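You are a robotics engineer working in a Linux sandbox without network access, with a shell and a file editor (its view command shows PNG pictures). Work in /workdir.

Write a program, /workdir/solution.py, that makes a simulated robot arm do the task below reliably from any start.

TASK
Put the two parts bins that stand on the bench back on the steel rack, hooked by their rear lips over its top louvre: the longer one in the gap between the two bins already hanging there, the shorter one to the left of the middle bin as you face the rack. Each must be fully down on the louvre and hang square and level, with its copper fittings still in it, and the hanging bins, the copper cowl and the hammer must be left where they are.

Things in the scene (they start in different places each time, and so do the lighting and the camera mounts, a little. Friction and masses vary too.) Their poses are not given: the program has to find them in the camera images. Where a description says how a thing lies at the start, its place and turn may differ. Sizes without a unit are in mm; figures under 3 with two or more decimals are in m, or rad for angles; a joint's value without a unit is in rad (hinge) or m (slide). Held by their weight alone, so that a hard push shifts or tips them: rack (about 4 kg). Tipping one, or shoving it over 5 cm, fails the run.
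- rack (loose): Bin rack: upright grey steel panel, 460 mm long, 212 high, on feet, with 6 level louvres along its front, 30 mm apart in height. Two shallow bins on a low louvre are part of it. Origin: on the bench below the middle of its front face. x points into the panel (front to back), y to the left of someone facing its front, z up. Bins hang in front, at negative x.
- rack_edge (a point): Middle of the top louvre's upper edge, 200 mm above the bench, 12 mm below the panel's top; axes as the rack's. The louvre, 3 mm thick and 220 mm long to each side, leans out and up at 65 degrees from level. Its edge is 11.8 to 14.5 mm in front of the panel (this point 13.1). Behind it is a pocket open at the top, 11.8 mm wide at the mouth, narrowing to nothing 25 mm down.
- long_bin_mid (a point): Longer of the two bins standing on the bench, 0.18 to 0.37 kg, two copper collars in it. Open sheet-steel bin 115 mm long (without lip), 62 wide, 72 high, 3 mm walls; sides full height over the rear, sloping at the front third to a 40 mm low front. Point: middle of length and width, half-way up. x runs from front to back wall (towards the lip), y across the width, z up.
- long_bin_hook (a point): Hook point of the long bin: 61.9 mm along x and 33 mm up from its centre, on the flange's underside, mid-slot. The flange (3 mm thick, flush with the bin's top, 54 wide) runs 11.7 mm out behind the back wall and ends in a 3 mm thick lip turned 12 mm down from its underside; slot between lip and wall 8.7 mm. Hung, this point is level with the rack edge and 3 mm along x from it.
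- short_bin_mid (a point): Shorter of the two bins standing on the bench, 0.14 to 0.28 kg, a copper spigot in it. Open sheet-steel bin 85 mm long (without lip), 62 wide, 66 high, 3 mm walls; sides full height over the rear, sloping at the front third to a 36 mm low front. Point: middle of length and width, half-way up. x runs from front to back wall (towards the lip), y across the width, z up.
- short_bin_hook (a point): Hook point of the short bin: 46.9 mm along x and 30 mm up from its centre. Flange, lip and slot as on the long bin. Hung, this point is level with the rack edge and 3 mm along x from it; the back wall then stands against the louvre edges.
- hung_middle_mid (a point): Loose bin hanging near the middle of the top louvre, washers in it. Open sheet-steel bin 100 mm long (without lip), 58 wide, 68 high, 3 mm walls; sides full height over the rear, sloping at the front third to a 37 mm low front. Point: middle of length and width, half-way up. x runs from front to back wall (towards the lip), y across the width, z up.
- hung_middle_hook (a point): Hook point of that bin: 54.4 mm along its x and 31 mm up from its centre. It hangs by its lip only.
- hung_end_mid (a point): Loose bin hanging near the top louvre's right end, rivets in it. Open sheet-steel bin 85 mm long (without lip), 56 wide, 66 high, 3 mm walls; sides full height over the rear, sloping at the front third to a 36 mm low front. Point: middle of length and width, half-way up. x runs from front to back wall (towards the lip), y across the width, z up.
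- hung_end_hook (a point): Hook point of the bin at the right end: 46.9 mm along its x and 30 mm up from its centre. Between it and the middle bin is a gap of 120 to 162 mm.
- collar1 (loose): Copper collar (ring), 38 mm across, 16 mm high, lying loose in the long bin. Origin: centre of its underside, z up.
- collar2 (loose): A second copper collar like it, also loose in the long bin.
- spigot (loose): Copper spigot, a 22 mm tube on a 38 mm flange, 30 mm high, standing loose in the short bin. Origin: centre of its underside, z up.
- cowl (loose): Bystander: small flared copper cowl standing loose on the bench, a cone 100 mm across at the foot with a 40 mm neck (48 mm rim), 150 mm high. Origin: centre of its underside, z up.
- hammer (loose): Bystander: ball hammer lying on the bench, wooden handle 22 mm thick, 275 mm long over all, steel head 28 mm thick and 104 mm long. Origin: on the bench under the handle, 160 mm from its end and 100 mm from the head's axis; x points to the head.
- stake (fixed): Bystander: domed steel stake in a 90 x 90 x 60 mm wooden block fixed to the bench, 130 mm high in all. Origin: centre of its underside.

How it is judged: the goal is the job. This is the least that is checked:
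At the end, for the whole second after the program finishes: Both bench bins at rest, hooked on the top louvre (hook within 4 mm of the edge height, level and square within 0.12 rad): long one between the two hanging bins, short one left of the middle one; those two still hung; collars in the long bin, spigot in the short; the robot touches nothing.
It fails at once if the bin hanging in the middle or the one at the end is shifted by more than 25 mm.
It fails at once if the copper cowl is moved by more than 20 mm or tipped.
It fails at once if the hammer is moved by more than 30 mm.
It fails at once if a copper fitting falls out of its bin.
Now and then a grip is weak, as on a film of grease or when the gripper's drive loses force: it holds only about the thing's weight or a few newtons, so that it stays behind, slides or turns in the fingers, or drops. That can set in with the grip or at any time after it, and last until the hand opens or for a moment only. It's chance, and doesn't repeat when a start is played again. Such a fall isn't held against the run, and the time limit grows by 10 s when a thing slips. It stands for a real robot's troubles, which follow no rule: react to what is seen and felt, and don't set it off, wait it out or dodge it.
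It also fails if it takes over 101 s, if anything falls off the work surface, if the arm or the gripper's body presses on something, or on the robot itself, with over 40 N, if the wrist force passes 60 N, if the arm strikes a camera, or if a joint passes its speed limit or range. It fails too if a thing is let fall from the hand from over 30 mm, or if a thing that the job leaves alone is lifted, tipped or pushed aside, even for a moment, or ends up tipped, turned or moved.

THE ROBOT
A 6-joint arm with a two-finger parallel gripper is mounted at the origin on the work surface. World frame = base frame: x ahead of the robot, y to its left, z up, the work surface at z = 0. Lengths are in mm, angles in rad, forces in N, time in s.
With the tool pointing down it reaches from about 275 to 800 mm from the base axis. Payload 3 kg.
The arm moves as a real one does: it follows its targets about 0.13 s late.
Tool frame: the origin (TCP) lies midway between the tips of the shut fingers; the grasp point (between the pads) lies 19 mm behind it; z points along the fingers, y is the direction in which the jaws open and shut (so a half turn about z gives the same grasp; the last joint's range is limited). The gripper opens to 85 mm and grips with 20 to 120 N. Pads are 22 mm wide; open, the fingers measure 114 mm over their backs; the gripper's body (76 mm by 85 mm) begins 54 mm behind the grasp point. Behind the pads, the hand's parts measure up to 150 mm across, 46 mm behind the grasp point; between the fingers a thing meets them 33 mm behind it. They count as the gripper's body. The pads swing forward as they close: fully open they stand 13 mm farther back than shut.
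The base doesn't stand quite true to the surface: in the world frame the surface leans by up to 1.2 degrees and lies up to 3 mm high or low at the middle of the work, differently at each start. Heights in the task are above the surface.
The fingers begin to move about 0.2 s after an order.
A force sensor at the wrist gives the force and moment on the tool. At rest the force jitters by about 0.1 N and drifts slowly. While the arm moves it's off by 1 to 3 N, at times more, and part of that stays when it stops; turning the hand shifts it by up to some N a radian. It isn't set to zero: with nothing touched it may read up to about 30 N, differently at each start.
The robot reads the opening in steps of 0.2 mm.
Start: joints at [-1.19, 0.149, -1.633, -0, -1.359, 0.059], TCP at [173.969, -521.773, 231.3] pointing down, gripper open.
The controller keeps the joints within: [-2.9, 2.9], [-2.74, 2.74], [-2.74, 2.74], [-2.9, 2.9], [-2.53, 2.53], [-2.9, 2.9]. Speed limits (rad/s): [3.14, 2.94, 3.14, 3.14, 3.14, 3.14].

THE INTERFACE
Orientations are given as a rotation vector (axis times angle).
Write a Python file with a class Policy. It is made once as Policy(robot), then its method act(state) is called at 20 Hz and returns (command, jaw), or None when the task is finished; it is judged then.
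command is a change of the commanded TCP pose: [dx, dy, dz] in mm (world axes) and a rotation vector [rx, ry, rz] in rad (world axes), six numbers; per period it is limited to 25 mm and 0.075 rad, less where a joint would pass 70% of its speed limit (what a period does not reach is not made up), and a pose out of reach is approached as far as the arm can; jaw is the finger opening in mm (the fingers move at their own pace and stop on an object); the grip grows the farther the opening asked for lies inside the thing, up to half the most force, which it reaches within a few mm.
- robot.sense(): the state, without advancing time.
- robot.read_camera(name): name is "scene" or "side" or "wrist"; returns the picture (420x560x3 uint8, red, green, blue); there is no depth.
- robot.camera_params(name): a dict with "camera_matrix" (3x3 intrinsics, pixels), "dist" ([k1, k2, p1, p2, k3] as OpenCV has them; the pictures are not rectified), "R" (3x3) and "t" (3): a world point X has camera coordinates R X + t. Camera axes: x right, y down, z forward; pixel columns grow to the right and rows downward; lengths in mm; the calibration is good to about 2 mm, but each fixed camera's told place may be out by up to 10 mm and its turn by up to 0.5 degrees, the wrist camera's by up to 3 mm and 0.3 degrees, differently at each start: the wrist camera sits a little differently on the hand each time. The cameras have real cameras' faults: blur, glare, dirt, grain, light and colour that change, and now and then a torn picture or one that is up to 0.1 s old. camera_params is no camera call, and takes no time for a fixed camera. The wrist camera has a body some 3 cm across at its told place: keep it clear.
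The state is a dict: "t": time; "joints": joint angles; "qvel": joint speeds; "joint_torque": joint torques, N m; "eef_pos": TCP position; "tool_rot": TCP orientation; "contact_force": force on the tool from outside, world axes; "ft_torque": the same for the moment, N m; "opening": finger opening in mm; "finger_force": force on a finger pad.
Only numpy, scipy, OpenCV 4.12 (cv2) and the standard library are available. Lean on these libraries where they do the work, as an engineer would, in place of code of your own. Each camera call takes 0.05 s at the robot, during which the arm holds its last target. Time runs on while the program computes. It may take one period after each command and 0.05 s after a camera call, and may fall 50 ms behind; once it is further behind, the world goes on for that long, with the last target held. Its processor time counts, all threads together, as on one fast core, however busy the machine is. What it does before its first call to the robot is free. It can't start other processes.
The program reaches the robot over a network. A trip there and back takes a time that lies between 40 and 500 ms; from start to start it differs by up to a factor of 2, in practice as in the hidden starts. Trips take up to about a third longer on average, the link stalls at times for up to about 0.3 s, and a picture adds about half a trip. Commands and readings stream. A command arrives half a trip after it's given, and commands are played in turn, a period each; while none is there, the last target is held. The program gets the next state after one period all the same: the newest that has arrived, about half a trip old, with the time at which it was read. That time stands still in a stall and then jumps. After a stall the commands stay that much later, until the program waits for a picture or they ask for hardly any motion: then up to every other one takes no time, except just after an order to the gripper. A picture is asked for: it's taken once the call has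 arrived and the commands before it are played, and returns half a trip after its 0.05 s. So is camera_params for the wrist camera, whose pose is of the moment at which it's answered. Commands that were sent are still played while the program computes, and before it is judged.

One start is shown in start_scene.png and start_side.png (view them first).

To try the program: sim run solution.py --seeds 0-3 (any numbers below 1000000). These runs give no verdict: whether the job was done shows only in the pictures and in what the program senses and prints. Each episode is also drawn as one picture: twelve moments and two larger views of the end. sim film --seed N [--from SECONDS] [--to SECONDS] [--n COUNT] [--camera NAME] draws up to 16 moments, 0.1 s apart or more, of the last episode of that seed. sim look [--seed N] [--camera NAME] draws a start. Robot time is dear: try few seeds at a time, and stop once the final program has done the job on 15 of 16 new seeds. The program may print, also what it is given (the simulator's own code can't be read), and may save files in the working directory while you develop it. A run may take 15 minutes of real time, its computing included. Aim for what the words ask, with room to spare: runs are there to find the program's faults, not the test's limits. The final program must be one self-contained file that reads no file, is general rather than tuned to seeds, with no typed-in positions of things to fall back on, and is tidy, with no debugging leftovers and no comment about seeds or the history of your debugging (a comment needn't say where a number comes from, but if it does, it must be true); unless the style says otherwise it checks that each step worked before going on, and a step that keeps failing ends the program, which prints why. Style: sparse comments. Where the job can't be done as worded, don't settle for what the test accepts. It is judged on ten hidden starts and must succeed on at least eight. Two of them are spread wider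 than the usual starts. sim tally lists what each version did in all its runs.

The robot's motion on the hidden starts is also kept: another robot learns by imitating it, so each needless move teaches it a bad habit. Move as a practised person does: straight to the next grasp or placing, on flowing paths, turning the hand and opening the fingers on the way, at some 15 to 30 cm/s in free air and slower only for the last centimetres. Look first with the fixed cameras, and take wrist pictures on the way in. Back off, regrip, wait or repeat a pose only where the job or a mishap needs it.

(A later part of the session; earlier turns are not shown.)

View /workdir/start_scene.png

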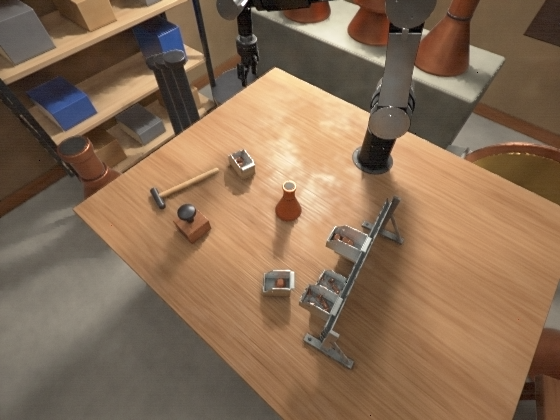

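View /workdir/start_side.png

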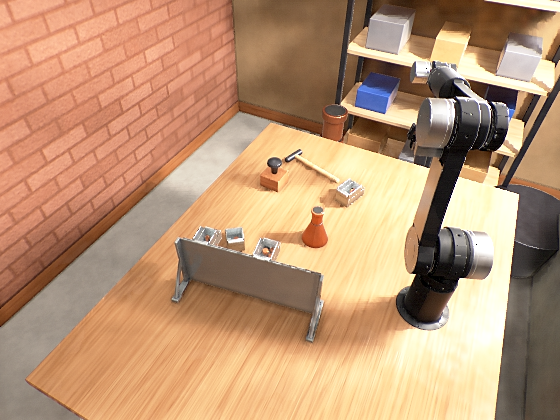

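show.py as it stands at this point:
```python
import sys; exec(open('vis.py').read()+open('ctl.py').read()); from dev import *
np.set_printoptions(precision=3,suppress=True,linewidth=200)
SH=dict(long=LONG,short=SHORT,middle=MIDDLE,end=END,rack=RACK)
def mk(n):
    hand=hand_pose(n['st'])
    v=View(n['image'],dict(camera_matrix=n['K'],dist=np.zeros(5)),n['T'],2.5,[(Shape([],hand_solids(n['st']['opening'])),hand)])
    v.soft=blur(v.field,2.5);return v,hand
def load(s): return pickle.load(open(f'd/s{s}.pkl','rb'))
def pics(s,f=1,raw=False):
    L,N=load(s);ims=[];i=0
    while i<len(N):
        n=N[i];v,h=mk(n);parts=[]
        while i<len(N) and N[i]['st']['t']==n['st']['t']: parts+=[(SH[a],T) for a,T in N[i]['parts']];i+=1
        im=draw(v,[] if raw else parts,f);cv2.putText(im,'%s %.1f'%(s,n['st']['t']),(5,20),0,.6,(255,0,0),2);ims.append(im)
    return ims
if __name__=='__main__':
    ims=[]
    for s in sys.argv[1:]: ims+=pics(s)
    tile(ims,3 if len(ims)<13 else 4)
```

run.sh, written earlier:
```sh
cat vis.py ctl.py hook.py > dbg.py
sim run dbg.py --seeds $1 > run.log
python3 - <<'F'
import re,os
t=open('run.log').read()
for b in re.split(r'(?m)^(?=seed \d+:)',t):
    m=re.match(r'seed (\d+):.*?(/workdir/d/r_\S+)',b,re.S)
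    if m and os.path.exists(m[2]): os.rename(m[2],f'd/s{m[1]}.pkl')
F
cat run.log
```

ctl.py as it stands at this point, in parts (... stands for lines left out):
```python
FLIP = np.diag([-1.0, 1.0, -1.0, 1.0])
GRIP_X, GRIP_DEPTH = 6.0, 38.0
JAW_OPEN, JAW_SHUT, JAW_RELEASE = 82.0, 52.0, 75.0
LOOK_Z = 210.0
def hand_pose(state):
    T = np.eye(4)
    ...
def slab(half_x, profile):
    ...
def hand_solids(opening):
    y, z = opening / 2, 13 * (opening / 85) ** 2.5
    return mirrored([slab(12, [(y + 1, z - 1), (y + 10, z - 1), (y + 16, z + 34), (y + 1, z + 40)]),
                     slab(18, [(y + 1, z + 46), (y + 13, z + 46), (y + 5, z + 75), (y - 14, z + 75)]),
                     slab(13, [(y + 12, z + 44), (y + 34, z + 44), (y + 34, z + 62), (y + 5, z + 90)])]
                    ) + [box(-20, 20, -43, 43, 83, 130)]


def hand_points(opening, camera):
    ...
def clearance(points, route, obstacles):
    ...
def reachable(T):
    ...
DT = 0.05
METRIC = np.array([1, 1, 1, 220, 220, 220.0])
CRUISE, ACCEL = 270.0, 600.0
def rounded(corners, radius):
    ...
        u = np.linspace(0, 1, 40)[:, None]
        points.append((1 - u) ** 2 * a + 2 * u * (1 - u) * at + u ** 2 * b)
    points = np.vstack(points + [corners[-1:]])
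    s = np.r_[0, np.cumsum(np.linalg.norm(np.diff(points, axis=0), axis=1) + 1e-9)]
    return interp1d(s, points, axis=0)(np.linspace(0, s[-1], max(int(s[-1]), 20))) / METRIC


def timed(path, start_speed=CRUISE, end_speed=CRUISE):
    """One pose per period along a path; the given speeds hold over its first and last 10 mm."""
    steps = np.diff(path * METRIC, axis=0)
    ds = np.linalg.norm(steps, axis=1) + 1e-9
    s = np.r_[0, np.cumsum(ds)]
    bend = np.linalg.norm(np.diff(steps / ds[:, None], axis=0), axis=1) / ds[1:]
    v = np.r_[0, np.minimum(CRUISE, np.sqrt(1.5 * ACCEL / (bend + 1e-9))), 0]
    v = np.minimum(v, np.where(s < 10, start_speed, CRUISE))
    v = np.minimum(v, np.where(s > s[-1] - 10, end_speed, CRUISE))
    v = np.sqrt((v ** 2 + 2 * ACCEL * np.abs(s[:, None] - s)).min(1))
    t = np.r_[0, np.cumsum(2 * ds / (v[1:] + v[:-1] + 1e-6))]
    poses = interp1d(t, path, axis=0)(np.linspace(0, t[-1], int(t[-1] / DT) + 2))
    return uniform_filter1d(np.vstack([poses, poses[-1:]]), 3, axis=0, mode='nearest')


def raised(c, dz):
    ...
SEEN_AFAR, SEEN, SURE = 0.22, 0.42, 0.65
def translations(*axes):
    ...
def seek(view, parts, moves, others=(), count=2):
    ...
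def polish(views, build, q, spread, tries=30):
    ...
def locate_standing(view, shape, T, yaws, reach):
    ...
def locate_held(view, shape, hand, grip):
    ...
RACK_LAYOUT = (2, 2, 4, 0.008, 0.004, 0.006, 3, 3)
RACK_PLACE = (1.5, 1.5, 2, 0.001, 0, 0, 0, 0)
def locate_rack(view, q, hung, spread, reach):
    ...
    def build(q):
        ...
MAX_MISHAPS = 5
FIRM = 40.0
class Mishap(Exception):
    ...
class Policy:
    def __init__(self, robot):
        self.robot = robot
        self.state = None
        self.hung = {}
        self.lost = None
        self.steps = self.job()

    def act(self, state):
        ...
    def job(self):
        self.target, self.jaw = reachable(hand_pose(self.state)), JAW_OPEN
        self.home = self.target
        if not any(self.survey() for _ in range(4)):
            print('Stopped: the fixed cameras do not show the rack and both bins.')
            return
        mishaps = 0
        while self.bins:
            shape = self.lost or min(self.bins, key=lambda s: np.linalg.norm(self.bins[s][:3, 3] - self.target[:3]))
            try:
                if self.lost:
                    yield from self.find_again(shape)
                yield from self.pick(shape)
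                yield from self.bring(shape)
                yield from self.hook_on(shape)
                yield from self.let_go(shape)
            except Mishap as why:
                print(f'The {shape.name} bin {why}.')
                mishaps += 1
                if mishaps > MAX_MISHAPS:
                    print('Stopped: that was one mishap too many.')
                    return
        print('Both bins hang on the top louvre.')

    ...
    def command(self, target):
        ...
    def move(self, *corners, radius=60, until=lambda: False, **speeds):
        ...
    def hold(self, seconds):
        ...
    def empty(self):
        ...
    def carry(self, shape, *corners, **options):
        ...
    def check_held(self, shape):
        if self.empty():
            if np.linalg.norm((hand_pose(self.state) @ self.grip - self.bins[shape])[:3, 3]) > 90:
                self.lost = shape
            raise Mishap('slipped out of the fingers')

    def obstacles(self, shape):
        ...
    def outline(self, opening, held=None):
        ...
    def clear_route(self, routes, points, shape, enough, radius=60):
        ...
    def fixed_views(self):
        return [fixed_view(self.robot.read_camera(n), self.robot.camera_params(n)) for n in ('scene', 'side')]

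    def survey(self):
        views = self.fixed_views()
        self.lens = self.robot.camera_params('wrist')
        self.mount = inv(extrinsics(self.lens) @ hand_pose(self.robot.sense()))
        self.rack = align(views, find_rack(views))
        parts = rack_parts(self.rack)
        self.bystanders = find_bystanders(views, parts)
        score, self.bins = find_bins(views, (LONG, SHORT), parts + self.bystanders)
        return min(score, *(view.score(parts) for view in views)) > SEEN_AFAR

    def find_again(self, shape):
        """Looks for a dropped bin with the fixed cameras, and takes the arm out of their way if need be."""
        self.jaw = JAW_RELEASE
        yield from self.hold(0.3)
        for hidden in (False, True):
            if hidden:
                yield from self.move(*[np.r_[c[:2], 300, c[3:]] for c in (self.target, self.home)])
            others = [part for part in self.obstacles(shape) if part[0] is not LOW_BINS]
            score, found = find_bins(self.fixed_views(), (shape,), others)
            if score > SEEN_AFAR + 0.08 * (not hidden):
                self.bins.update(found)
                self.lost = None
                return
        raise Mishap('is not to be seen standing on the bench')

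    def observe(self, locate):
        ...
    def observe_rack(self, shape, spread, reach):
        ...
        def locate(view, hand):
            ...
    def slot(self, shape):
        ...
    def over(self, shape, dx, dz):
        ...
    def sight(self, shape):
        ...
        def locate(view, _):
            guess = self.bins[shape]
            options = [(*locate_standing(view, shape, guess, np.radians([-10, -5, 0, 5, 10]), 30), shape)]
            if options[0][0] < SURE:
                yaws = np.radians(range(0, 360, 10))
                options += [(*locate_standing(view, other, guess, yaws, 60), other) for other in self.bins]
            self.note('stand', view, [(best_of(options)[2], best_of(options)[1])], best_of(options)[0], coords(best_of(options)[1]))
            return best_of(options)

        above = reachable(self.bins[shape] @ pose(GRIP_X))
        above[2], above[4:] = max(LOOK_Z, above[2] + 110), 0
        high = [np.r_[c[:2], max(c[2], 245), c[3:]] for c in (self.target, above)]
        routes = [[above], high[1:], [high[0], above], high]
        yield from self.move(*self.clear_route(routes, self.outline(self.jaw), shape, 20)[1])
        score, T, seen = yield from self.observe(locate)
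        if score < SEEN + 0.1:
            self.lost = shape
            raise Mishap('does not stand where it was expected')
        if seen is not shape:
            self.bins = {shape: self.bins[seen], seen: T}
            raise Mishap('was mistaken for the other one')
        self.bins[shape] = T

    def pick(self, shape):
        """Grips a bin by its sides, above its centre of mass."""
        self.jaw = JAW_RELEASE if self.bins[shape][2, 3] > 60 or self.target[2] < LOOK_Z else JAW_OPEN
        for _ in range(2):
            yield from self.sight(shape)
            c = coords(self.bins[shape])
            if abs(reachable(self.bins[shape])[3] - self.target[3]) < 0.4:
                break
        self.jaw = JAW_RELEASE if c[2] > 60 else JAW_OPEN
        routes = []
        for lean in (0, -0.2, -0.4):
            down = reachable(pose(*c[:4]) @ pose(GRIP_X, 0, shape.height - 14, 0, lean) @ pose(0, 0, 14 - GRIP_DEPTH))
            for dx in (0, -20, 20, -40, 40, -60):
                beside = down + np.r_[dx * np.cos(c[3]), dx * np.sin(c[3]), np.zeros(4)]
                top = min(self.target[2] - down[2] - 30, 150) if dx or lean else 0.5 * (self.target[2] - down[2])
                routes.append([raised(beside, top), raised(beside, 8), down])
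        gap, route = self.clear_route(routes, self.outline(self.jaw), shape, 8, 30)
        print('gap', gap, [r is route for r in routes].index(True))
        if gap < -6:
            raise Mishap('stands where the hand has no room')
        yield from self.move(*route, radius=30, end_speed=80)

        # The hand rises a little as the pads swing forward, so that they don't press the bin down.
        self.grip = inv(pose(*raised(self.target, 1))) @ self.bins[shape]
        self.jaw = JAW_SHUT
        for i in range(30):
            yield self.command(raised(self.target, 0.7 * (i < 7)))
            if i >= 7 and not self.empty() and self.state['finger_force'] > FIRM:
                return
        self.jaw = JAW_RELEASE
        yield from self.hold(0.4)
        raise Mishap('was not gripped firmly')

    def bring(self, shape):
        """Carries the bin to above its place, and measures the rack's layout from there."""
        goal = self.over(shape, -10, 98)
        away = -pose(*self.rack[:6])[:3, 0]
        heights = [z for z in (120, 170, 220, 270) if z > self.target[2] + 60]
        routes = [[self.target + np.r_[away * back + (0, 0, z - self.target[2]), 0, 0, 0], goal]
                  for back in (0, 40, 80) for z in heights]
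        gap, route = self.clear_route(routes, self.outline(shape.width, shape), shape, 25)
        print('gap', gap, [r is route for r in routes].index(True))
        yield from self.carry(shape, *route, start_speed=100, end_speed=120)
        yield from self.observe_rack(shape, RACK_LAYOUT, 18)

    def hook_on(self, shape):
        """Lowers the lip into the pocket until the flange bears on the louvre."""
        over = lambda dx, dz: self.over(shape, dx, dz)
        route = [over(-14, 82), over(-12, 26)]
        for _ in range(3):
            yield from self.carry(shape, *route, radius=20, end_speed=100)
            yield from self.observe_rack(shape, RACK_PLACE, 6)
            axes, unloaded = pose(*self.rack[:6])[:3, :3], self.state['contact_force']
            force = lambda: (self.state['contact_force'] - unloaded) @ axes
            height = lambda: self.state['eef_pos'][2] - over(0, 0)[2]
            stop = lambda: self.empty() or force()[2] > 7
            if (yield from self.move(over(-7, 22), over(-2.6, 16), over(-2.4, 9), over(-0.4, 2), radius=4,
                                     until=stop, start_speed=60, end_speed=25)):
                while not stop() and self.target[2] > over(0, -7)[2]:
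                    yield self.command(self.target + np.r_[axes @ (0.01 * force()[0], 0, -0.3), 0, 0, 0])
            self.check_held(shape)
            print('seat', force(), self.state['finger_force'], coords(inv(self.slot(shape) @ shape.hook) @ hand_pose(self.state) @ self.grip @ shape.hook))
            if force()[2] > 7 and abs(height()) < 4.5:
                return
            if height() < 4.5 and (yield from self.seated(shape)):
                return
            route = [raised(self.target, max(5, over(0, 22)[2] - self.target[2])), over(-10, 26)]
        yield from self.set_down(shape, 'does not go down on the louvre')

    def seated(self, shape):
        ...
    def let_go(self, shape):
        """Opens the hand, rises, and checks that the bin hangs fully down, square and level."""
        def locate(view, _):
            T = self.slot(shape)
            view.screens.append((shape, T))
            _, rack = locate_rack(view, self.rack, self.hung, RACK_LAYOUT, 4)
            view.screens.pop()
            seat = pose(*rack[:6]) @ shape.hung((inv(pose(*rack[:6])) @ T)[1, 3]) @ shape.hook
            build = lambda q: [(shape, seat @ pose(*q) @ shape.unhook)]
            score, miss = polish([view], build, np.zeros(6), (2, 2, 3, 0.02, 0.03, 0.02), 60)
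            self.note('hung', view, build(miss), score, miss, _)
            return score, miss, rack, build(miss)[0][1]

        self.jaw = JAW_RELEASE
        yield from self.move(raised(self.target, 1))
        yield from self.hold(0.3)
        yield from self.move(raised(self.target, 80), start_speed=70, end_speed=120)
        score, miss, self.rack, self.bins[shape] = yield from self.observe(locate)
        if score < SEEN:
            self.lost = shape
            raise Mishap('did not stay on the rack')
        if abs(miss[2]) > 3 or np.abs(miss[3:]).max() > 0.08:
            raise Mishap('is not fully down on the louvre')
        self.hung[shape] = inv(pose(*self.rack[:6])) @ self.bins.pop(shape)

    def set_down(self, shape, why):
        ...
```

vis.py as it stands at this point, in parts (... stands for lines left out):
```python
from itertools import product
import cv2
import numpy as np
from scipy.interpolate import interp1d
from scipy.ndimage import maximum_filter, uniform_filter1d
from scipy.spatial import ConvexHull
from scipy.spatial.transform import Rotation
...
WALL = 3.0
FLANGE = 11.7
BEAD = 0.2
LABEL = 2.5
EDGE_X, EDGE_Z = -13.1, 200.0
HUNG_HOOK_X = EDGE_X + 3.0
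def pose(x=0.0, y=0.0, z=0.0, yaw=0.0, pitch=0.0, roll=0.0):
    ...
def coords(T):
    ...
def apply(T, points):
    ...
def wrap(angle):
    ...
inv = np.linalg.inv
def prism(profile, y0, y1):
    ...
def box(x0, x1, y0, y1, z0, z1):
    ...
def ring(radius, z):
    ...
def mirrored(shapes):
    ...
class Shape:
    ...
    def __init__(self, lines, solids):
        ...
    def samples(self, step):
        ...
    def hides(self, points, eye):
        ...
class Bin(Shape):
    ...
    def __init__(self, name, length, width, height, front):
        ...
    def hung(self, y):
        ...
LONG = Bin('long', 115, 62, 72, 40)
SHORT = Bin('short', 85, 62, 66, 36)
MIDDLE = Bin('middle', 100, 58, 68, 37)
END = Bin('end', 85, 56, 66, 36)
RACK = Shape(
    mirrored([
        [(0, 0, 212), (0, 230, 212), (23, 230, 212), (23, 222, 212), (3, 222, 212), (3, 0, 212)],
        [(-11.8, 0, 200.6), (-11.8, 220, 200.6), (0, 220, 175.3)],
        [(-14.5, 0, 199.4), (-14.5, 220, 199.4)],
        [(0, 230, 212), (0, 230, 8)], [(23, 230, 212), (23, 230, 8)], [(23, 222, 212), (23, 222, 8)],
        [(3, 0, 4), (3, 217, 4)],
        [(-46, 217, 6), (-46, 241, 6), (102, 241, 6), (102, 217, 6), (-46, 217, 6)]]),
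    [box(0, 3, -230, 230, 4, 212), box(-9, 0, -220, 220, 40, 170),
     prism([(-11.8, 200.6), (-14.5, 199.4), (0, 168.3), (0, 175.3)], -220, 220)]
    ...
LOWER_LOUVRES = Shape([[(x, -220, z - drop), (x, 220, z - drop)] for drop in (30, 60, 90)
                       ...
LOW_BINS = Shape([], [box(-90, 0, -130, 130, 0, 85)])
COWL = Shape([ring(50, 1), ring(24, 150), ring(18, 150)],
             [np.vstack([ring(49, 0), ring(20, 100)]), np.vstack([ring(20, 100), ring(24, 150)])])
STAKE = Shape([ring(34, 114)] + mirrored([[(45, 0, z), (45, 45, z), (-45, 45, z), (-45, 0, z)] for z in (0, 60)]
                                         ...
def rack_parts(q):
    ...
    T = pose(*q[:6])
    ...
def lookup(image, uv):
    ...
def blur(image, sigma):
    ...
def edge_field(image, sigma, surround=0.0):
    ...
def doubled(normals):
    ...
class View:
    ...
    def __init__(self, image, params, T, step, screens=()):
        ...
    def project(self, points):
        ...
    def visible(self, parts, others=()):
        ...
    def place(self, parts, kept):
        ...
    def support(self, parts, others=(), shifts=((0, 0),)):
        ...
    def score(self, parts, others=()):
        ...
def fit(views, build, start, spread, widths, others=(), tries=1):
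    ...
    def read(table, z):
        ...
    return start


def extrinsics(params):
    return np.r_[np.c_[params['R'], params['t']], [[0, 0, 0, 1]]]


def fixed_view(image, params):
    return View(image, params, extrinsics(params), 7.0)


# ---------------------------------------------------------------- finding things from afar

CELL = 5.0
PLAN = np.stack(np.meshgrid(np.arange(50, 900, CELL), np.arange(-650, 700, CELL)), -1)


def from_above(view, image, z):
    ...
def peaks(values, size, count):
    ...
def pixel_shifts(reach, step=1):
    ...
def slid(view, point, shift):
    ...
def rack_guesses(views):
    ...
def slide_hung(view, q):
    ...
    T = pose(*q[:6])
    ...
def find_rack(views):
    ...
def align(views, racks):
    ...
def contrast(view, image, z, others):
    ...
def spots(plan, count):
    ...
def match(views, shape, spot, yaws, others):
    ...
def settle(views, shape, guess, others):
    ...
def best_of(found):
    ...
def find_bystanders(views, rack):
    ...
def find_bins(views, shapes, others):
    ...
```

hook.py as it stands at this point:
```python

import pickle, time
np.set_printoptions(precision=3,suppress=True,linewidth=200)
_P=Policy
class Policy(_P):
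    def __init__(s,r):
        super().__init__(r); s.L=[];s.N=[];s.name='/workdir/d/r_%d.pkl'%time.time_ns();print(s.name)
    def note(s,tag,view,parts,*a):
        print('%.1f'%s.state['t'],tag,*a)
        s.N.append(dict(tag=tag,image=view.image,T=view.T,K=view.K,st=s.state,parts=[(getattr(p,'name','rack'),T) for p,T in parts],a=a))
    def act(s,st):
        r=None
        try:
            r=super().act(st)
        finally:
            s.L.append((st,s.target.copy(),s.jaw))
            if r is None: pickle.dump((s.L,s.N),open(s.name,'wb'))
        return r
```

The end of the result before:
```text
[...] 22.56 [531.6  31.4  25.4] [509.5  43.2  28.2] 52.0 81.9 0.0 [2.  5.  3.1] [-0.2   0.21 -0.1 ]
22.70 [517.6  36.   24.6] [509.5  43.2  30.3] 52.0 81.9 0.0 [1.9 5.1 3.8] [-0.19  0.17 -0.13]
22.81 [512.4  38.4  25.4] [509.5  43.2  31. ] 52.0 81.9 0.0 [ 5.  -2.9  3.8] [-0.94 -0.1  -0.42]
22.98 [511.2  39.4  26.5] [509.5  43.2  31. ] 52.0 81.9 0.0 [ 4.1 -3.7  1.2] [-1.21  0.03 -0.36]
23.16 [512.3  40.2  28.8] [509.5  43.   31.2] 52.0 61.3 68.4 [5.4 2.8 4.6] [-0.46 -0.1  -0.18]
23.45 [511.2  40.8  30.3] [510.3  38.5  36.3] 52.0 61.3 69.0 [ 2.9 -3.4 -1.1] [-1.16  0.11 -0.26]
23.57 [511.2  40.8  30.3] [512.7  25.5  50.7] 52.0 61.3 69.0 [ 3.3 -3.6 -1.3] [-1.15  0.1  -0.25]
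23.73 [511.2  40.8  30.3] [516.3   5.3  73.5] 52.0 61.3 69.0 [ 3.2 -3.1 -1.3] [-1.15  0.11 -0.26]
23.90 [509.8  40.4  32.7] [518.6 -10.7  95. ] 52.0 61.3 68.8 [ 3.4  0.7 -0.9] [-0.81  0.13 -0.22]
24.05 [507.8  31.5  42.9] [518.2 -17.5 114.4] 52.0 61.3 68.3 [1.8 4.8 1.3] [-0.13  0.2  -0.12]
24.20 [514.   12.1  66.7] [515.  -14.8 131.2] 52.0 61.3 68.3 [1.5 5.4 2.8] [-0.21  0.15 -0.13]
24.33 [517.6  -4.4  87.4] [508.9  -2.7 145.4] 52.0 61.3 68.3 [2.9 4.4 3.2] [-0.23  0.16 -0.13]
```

```bash
cd /workdir; python3 - <<'E'
s=open('ctl.py').read()
def rep(a,b):
    global s
    assert s.count(a)==1,(a,s.count(a)); s=s.replace(a,b)
rep("(y + 34, z + 62), (y + 5, z + 90)])]","(y + 34, z + 62), (y / 2 + 50, 112), (25, 112)])]")
rep("def timed(path, start_speed=CRUISE, end_speed=CRUISE):\n    \"\"\"One pose per period along a path; the given speeds hold over its first and last 10 mm.\"\"\"",
    "def timed(path, speed=CRUISE, start_speed=CRUISE, end_speed=CRUISE):\n    \"\"\"One pose per period along a path; start and end speed hold over its first and last 10 mm.\"\"\"")
rep("np.minimum(CRUISE, np.sqrt(1.5","np.minimum(speed, np.sqrt(1.5")
rep("""            if np.linalg.norm((hand_pose(self.state) @ self.grip - self.bins[shape])[:3, 3]) > 90:""",
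"""            if np.linalg.norm((hand_pose(self.state) @ self.grip - self.bins[shape])[:2, 3]) > 30:""")
rep("""        return [fixed_view(self.robot.read_camera(n), self.robot.camera_params(n)) for n in ('scene', 'side')]
""","""        return [View(self.robot.read_camera(name), self.robot.camera_params(name), T, 7.0)
                for name, T in self.cameras.items()]
""")
rep("""        views = self.fixed_views()
        self.lens""","""        self.cameras = {name: extrinsics(self.robot.camera_params(name)) for name in ('scene', 'side')}
        views = self.fixed_views()
        self.lens""")
rep("""        parts = rack_parts(self.rack)
        self.bystanders""","""        self.cameras = {name: view.T for name, view in zip(self.cameras, views)}
        parts = rack_parts(self.rack)
        self.bystanders""")
rep("""    def find_again(""","""    def correct(self, shift):
        \"\"\"Takes the fixed cameras' error, as the wrist camera has shown it, out of all that they saw.\"\"\"
        move = pose(*shift)
        self.cameras = {name: T @ inv(move) for name, T in self.cameras.items()}
        self.bystanders = [(shape, move @ T) for shape, T in self.bystanders]
        self.bins = {shape: move @ T for shape, T in self.bins.items()}
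        self.rack[:2] += shift
        self.corrected = True

    def find_again(""")
rep("        self.lost = None\n        self.steps","        self.lost = None\n        self.corrected = False\n        self.steps")
rep("""            raise Mishap('was mistaken for the other one')
""","""            raise Mishap('was mistaken for the other one')
        shift = (T - self.bins[shape])[:2, 3]
        if not self.corrected and np.linalg.norm(shift) < 35:
            self.correct(shift)
""")
rep("np.radians([-10, -5, 0, 5, 10]), 30)","np.radians([-12, -6, 0, 6, 12]), 36)")
a=s.index("    def pick(self");b=s.index("        # The hand rises a little")
s=s[:a]+'''    def grasps(self, shape):
        """Hand coordinates for gripping a bin by its sides; the first is upright, above the centre of mass."""
        T = pose(*coords(self.bins[shape])[:4])
        return [reachable(T @ pose(x, 0, shape.height - 14, 0, lean) @ pose(0, 0, 14 - GRIP_DEPTH))
                for x, lean in ((GRIP_X, 0), (GRIP_X, -0.2), (GRIP_X, -0.4), (GRIP_X - 8, -0.4))]

    def next_bin(self):
        """The nearer bin, unless it would hang in the way of picking the other one up."""
        def room(first, second):
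            hanging = [(first, self.slot(first))]
            return max(clearance(self.outline(JAW_OPEN), [c, raised(c, 60)], hanging) for c in self.grasps(second))

        order = sorted(self.bins, key=lambda shape: np.linalg.norm(self.bins[shape][:3, 3] - self.target[:3]))
        return order[1] if len(order) == 2 and room(*order) < min(12, room(*order[::-1])) else order[0]

    def pick(self, shape):
        self.jaw = JAW_RELEASE if self.bins[shape][2, 3] > 60 or self.target[2] < LOOK_Z else JAW_OPEN
        yield from self.sight(shape)
        if abs(reachable(self.bins[shape])[3] - self.target[3]) > 0.4:
            yield from self.sight(shape)
        routes = []
        for down in self.grasps(shape):
            along, depth = np.r_[np.cos(down[3]), np.sin(down[3]), np.zeros(4)], self.target[2] - down[2]
            routes.append([raised(down, depth / 2), down])
            routes += [[raised(down + dx * along, depth - 30), raised(down + dx * along, 8), down]
                       for dx in (-25, 25, -50)]
        for self.jaw in (JAW_RELEASE,) if self.bins[shape][2, 3] > 60 else (JAW_OPEN, JAW_RELEASE):
            gap, route = self.clear_route(routes, self.outline(self.jaw), shape, 10, 30)
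            if gap > 5:
                break
        print('gap', gap, [r is route for r in routes].index(True))
        if gap < -10:
            raise Mishap('stands where the hand has no room')
        yield from self.move(*route, radius=30, speed=CRUISE if route is routes[0] and gap > 10 else 130, end_speed=80)

'''+s[b:]
rep("""        self.grip = inv(pose(*raised(self.target, 1))) @ self.bins[shape]
""","""        x, _, z, _, pitch, _ = coords(inv(pose(*raised(self.target, 1))) @ self.bins[shape])
        self.grip = pose(x, 0, z, 0, pitch)
""")
rep("self.lost or min(self.bins, key=lambda s: np.linalg.norm(self.bins[s][:3, 3] - self.target[:3]))","self.lost or self.next_bin()")
rep("heights = [z for z in (120, 170, 220, 270) if z > self.target[2] + 60]","heights = sorted({max(z, self.target[2] + 80) for z in (120, 170, 220, 270)})")
rep("route = [over(-14, 82), over(-12, 26)]","route = [over(-14, 82), over(-8, 26)]")
rep("""over(-7, 22), over(-2.6, 16), over(-2.4, 9), over(-0.4, 2), radius=4,
                                     until=stop, start_speed=60, end_speed=25)):""","""over(-2.6, 22), over(-2.4, 8), over(-0.3, 1.5), radius=4, speed=30, until=stop)):""")
rep("over(0, -7)[2]","over(0, -9)[2]")
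rep("over(0, 22)[2] - self.target[2])), over(-10, 26)]","over(0, 22)[2] - self.target[2])), over(-8, 26)]")
rep("""        yield from self.move(raised(self.target, 1))
        yield from self.hold(0.3)
""","""        yield from self.hold(0.25)
""")
open('ctl.py','w').write(s)
s=open('vis.py').read()
rep('''

def fixed_view(image, params):
    return View(image, params, extrinsics(params), 7.0)
''','')
open('vis.py','w').write(s)
s=open('hook.py').read()
rep("            if r is None: pickle","""            w=(not s.empty()) and s.jaw==JAW_SHUT and st['opening']<63 and st['finger_force']<40
            s.nw=getattr(s,'nw',0)+1 if w else 0
            if s.nw in(3,10,30,60): print('   weak',s.nw,'%.2f'%st['t'],st['eef_pos'],st['opening'],st['finger_force'])
            if r is None: pickle""")
open('hook.py','w').write(s)
E
python3 - <<'E'
import os;os.chdir('/workdir')
import sys;sys.path.insert(0,'.')
from show import *
tile([im[200:780] for im in pics(8,2)[1:3]],1)
E
bash run.sh 10-15 | grep -v drawn
```

View /workdir/v.png

```text
seed 10: ran (33.47 s, 2.86 s of it while the program computed)
  peaks (forces smoothed over 0.04 s; joint_speed as a share of its limit): {'wrist_N': 27.99, 'joint_speed': 0.36}
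  printed:
    /workdir/d/r_1799224798791860886.pkl
    5.8 stand 0.8581105307618819 [ 444.555 -247.938   -1.434    2.939   -0.007   -0.013]
    gap 107.20033661062948 0
    gap 26.255839887992693 3
    12.2 held 0.7827055698543679 [ -4.981  -0.862 -35.392  -0.001  -0.021  -0.003]
    12.2 rack 0.8519956271593442 [ 544.885  230.994   -0.514    1.749   -0.012    0.008   21.721 -159.007] [549.181 216.108 199.308   1.749  -0.012   0.008]
    13.9 held 0.7864270502903744 [ -5.079  -0.904 -35.336  -0.003  -0.021  -0.005]
    13.9 rack 0.6385946429451884 [ 545.831  229.127    1.41     1.75    -0.012    0.008   21.721 -159.007] [550.142 214.245 201.232   1.75   -0.012   0.008]
    seat [3.822 1.136 9.675] 67.39036537706852 [-0.145 -0.359 -0.981  0.001  0.002 -0.001]
    17.8 hung 0.8336706933770157 [ 0.056  0.018  0.34   0.001  0.003 -0.001] 0.7280318642652203
    20.2 stand 0.9478863331306664 [515.26   40.912  -2.044   2.877  -0.007  -0.011]
    gap 10.09953174149274 15
    gap 13.73381574516145 4
    26.5 held 0.8286971852580701 [-17.017  -0.726 -24.905  -0.002   0.384  -0.001]
    26.5 rack 0.8308137936453517 [ 545.941  229.956    1.419    1.74    -0.005    0.002   21.723 -158.932] [548.749 216.193 201.348   1.74   -0.005   0.002]
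    28.3 held 0.8265399705821337 [-16.824  -0.767 -25.031  -0.004   0.381  -0.002]
    28.3 rack 0.8474070056190209 [ 546.941  228.168    3.078    1.737   -0.005    0.002   21.723 -158.932] [549.714 214.397 203.008   1.737  -0.005   0.002]
    seat [-6.959  1.77   7.347] 67.56382120773196 [-1.033 -0.175  0.341  0.     0.002 -0.   ]
    31.9 hung 0.9157886440054192 [-0.364  0.053  0.639  0.006  0.002  0.002] 0.8315329360593213
    Both bins hang on the top louvre.
seed 11: ran (32.37 s, 3.01 s of it while the program computed)
  peaks (forces smoothed over 0.04 s; joint_speed as a share of its limit): {'wrist_N': 28.89, 'joint_speed': 0.3}
  printed:
    /workdir/d/r_1799224798791333665.pkl
    5.6 stand 0.910992357120975 [ 363.743 -408.074   -3.622    2.594    0.005    0.006]
    gap 172.63087989206733 0
    gap 26.701251209439448 3
    12.5 held 0.8509588638504137 [ -5.563   2.412 -35.375   0.001   0.007   0.   ]
    12.5 rack 0.7154718607846438 [ 449.308  260.05    -8.427    1.705    0.002   -0.004   38.122 -165.799] [450.245 247.376 191.592   1.705   0.002  -0.004]
    14.3 held 0.8222046045939314 [ -5.719   2.367 -35.075   0.001   0.01   -0.   ]
    14.3 rack 0.5782474654103249 [ 449.532  259.098   -7.072    1.706    0.002   -0.004   38.122 -165.799] [450.485 246.425 192.947   1.706   0.002  -0.004]
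    seat [-2.061  1.778  7.793] 68.38112711906433 [-0.506 -0.168 -0.021  0.     0.001 -0.   ]
    18.4 hung 0.823194926532851 [ 0.252  0.438  0.383 -0.001  0.013  0.   ] 0.6618667595191887
    20.4 stand 0.8902398193933453 [507.173  37.481  -6.379   2.02    0.005  -0.002]
    gap 38.598047320842866 0
    gap 32.68889185799617 3
    25.7 held 0.8747597754190432 [ -2.805   2.233 -29.18   -0.      0.01   -0.   ]
    25.7 rack 0.8066751076083303 [ 447.628  257.247  -11.299    1.701    0.007   -0.005   37.729 -166.881] [448.198 245.644 188.786   1.701   0.007  -0.005]
    27.4 held 0.8570882407218731 [ -2.64    2.185 -29.367  -0.001   0.005  -0.   ]
    27.4 rack 0.7251302551110039 [ 450.047  257.909   -9.143    1.702    0.007   -0.005   37.729 -166.881] [450.62  246.307 190.942   1.702   0.007  -0.005]
    seat [-3.337  1.619  9.081] 67.84634560346603 [-0.912 -0.163  2.69   0.001  0.002  0.   ]
    30.8 hung 0.9006465133701061 [-0.314  0.312  0.613  0.002  0.005 -0.   ] 0.758847917677521
    Both bins hang on the top louvre.
seed 12: ran (31.71 s, 2.74 s of it while the program computed)
  peaks (forces smoothed over 0.04 s; joint_speed as a share of its limit): {'wrist_N': 21.34, 'joint_speed': 0.3}
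  printed:
    /workdir/d/r_1799224798811040390.pkl
    5.0 stand 1.0551755394550262 [ 440.034 -418.043    3.278    1.148    0.001   -0.018]
    gap 269.085887571077 0
    gap 30.273609348302188 1
    11.7 held 0.9651604564087969 [ -8.647   1.124 -31.634  -0.001   0.027   0.   ]
    11.7 rack 0.9219436590649606 [ 392.91   417.172   -3.035    1.759    0.009   -0.014   26.163 -160.923] [392.16  405.672 197.055   1.759   0.009  -0.014]
    13.3 held 0.9044928306835515 [ -8.642   1.145 -31.51   -0.002   0.027  -0.   ]
    13.3 rack 0.8487002390667048 [ 392.388  415.882   -3.082    1.758    0.009   -0.014   26.163 -160.923] [391.627 404.383 197.009   1.758   0.009  -0.014]
    seat [0.527 1.166 7.317] 74.47175860404968 [-0.024 -0.144 -0.643  0.    -0.    -0.001]
    17.0 hung 1.0781609062426758 [ 0.259  0.127 -0.574  0.003  0.008 -0.004] 0.8840356301344705
    19.7 stand 1.0313058962817885 [553.349  51.015   0.374   1.788   0.005  -0.016]
    gap 49.5336028047755 0
    gap 27.27816791577243 0
    24.4 held 0.8723288287595431 [ -6.338   0.46  -35.277  -0.003   0.009  -0.003]
    24.4 rack 0.7786377237717905 [ 393.655  417.018   -3.923    1.756    0.011   -0.017   25.178 -158.632] [392.245 405.767 196.178   1.756   0.011  -0.017]
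    26.0 held 0.8716123899467286 [ -6.433   0.443 -35.115  -0.004   0.011  -0.005]
    26.0 rack 0.7416326596148368 [ 393.675  417.454   -3.677    1.756    0.011   -0.017   25.178 -158.632] [392.268 406.202 196.424   1.756   0.011  -0.017]
    seat [-3.209  1.133  8.414] 68.82651686668396 [-0.403  0.032 -1.769  0.     0.001 -0.   ]
    30.2 hung 0.9952470712794188 [ 0.054  1.16  -0.075 -0.001  0.006 -0.013] 0.7747235257178692
    Both bins hang on the top louvre.
seed 13: ran (32.27 s, 2.91 s of it while the program computed)
  peaks (forces smoothed over 0.04 s; joint_speed as a share of its limit): {'wrist_N': 19.4, 'joint_speed': 0.21}
  printed:
    /workdir/d/r_1799224798981821502.pkl
    5.3 stand 0.9692043516581634 [ 439.758 -364.281    0.11     1.897   -0.006    0.011]
    gap 168.4084508142584 0
    gap 26.888543501588615 1
    11.6 held 0.9053134290388531 [ -4.841   3.252 -29.433  -0.     -0.008   0.002]
    11.6 rack 0.8670244633160278 [ 544.98   327.061    2.24     1.786   -0.001    0.006   39.853 -158.335] [549.052 314.391 202.219   1.786  -0.001   0.006]
    13.2 held 0.9061278271638042 [ -4.897   3.232 -29.43   -0.     -0.006   0.003]
    13.2 rack 0.795405069939018 [ 543.945  327.894    2.325    1.788   -0.001    0.006   39.853 -158.335] [548.038 315.231 202.304   1.788  -0.001   0.006]
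    seat [-4.433  1.09   7.017] 67.73191938176751 [-0.773  0.099  2.133 -0.     0.001  0.001]
    16.9 hung 0.9575859812070762 [-0.655  0.519  0.906  0.009 -0.004  0.007] 0.8392682894100897
    19.3 stand 1.0076135095755416 [507.904 -68.67    0.536   1.68   -0.004   0.009]
    gap 31.867792067715115 0
    gap 26.741196725369406 3
    25.1 held 0.8538766582239916 [ -4.401   3.485 -35.504  -0.     -0.006   0.001]
    25.1 rack 0.6875369839332492 [ 543.087  328.532    2.43     1.787   -0.008    0.014   38.975 -157.835] [548.878 314.89  202.304   1.787  -0.008   0.014]
    26.8 held 0.8492838205914783 [ -5.584   2.938 -39.851  -0.001   0.014  -0.   ]
    26.8 rack 0.625096244847568 [ 543.483  328.185    2.473    1.787   -0.008    0.014   38.975 -157.835] [549.275 314.544 202.346   1.787  -0.008   0.014]
    seat [1.299 1.159 7.439] 73.54363203048706 [-0.054 -0.114 -0.307  0.001  0.    -0.001]
    30.7 hung 0.9019459457516777 [-0.024  0.082 -0.017  0.002  0.001  0.   ] 0.7125880856224334
    Both bins hang on the top louvre.
seed 14: ran (32.77 s, 3.02 s of it while the program computed)
  peaks (forces smoothed over 0.04 s; joint_speed as a share of its limit): {'wrist_N': 24.76, 'joint_speed': 0.18}
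  printed:
    /workdir/d/r_1799224844506579253.pkl
    6.1 stand 0.9560441147799713 [ 598.93  -200.083    0.69     1.915    0.003   -0.012]
    gap 63.265172726740786 0
    gap 27.028131020368136 3
    12.4 held 0.8009104650339566 [ -6.357   1.719 -35.19   -0.001   0.011  -0.002]
    12.4 rack 0.680659433029291 [ 439.05   395.901   -4.457    1.994    0.006   -0.011   29.992 -166.731] [441.894 384.148 195.6     1.994   0.006  -0.011]
    14.1 held 0.7701325853932844 [ -6.295   1.658 -35.318  -0.002   0.01   -0.003]
    14.1 rack 0.5246214181698514 [ 439.035  395.436   -4.513    1.995    0.006   -0.011   29.992 -166.731] [441.889 383.686 195.544   1.995   0.006  -0.011]
    seat [3.053 1.286 7.744] 68.80217671394348 [-0.095 -0.193 -0.928  0.     0.    -0.001]
    18.1 hung 0.9283568571751253 [-0.237  0.531  0.119 -0.002 -0.005 -0.011] 0.6471688400796064
    20.6 stand 1.0815787856155172 [500.856  63.988  -2.407   1.415   0.004  -0.015]
    gap 35.93957081268337 0
    gap 32.91263249633346 3
    25.9 held 0.8430107457545357 [ -5.235   1.726 -29.51   -0.002   0.007  -0.002]
    25.9 rack 0.7983222140946856 [ 440.931  394.083   -4.72     1.993    0.015   -0.014   31.097 -165.737] [442.451 383.706 195.428   1.993   0.015  -0.014]
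    27.5 held 0.773022452361653 [ -5.198   1.706 -29.669  -0.003   0.004  -0.003]
    27.5 rack 0.7118781355076648 [ 440.55   393.683   -3.992    1.993    0.015   -0.014   31.097 -165.737] [442.076 383.308 196.156   1.993   0.015  -0.014]
    seat [-0.303  2.875  9.398] 66.60150703042746 [-0.336 -0.141 -0.344  0.     0.001 -0.001]
    31.3 hung 0.9656029671076096 [-0.469 -0.086  0.368  0.005 -0.002 -0.001] 0.7580769508901641
    Both bins hang on the top louvre.
seed 15: ran (32.89 s, 3.02 s of it while the program computed)
  peaks (forces smoothed over 0.04 s; joint_speed as a share of its limit): {'wrist_N': 26.08, 'joint_speed': 0.4}
  printed:
    /workdir/d/r_1799224846008246118.pkl
    5.9 stand 0.9534688205999307 [ 563.405 -247.414   -3.532    2.832   -0.006   -0.016]
    gap 40.69296282415494 0
    gap 26.56522413905688 3
    12.4 held 0.7319140299724083 [ -6.05   -2.226 -33.303  -0.004  -0.017  -0.001]
    12.4 rack 0.7494992312683892 [ 469.316  264.802    2.327    1.706   -0.018   -0.017   20.87  -158.051] [468.274 247.906 202.033   1.706  -0.018  -0.017]
    14.0 held 0.7193403134970264 [ -6.118  -2.309 -33.307  -0.006  -0.015  -0.002]
    14.0 rack 0.6554963774123818 [ 469.356  261.121    5.381    1.709   -0.018   -0.017   20.87  -158.051] [468.362 244.222 205.087   1.709  -0.018  -0.017]
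    seat [2.532 0.214 7.683] 67.50000715255737 [-0.036 -0.239  0.754  0.001  0.    -0.001]
    17.5 hung 0.919192047778949 [-0.62   1.291  0.828 -0.001 -0.017 -0.014] 0.724946478535501
    20.3 stand 0.9613572282993921 [528.403 -90.958  -6.392   2.965  -0.01   -0.012]
    gap 64.94281747055885 0
    gap 32.366133975952124 3
    26.1 held 0.7902991301224072 [ -9.549  -1.7   -25.154  -0.001  -0.005  -0.   ]
    26.1 rack 0.787916477601911 [ 469.774  262.106    3.216    1.705   -0.02    -0.014   22.947 -157.708] [469.334 244.96  202.903   1.705  -0.02   -0.014]
    27.7 held 0.8288834191050175 [ -9.905  -1.786 -24.857  -0.001   0.001  -0.001]
    27.7 rack 0.766550603371289 [ 469.541  261.171    4.255    1.707   -0.02    -0.014   22.947 -157.708] [469.133 244.024 203.942   1.707  -0.02   -0.014]
    seat [-4.615  1.493  7.335] 65.86668267846107 [-0.685 -0.069  0.253 -0.     0.001  0.   ]
    31.3 hung 0.9308311080661965 [-0.327  0.401  0.413  0.001 -0.005 -0.   ] 0.8042333782398601
    Both bins hang on the top louvre.
6 run
```

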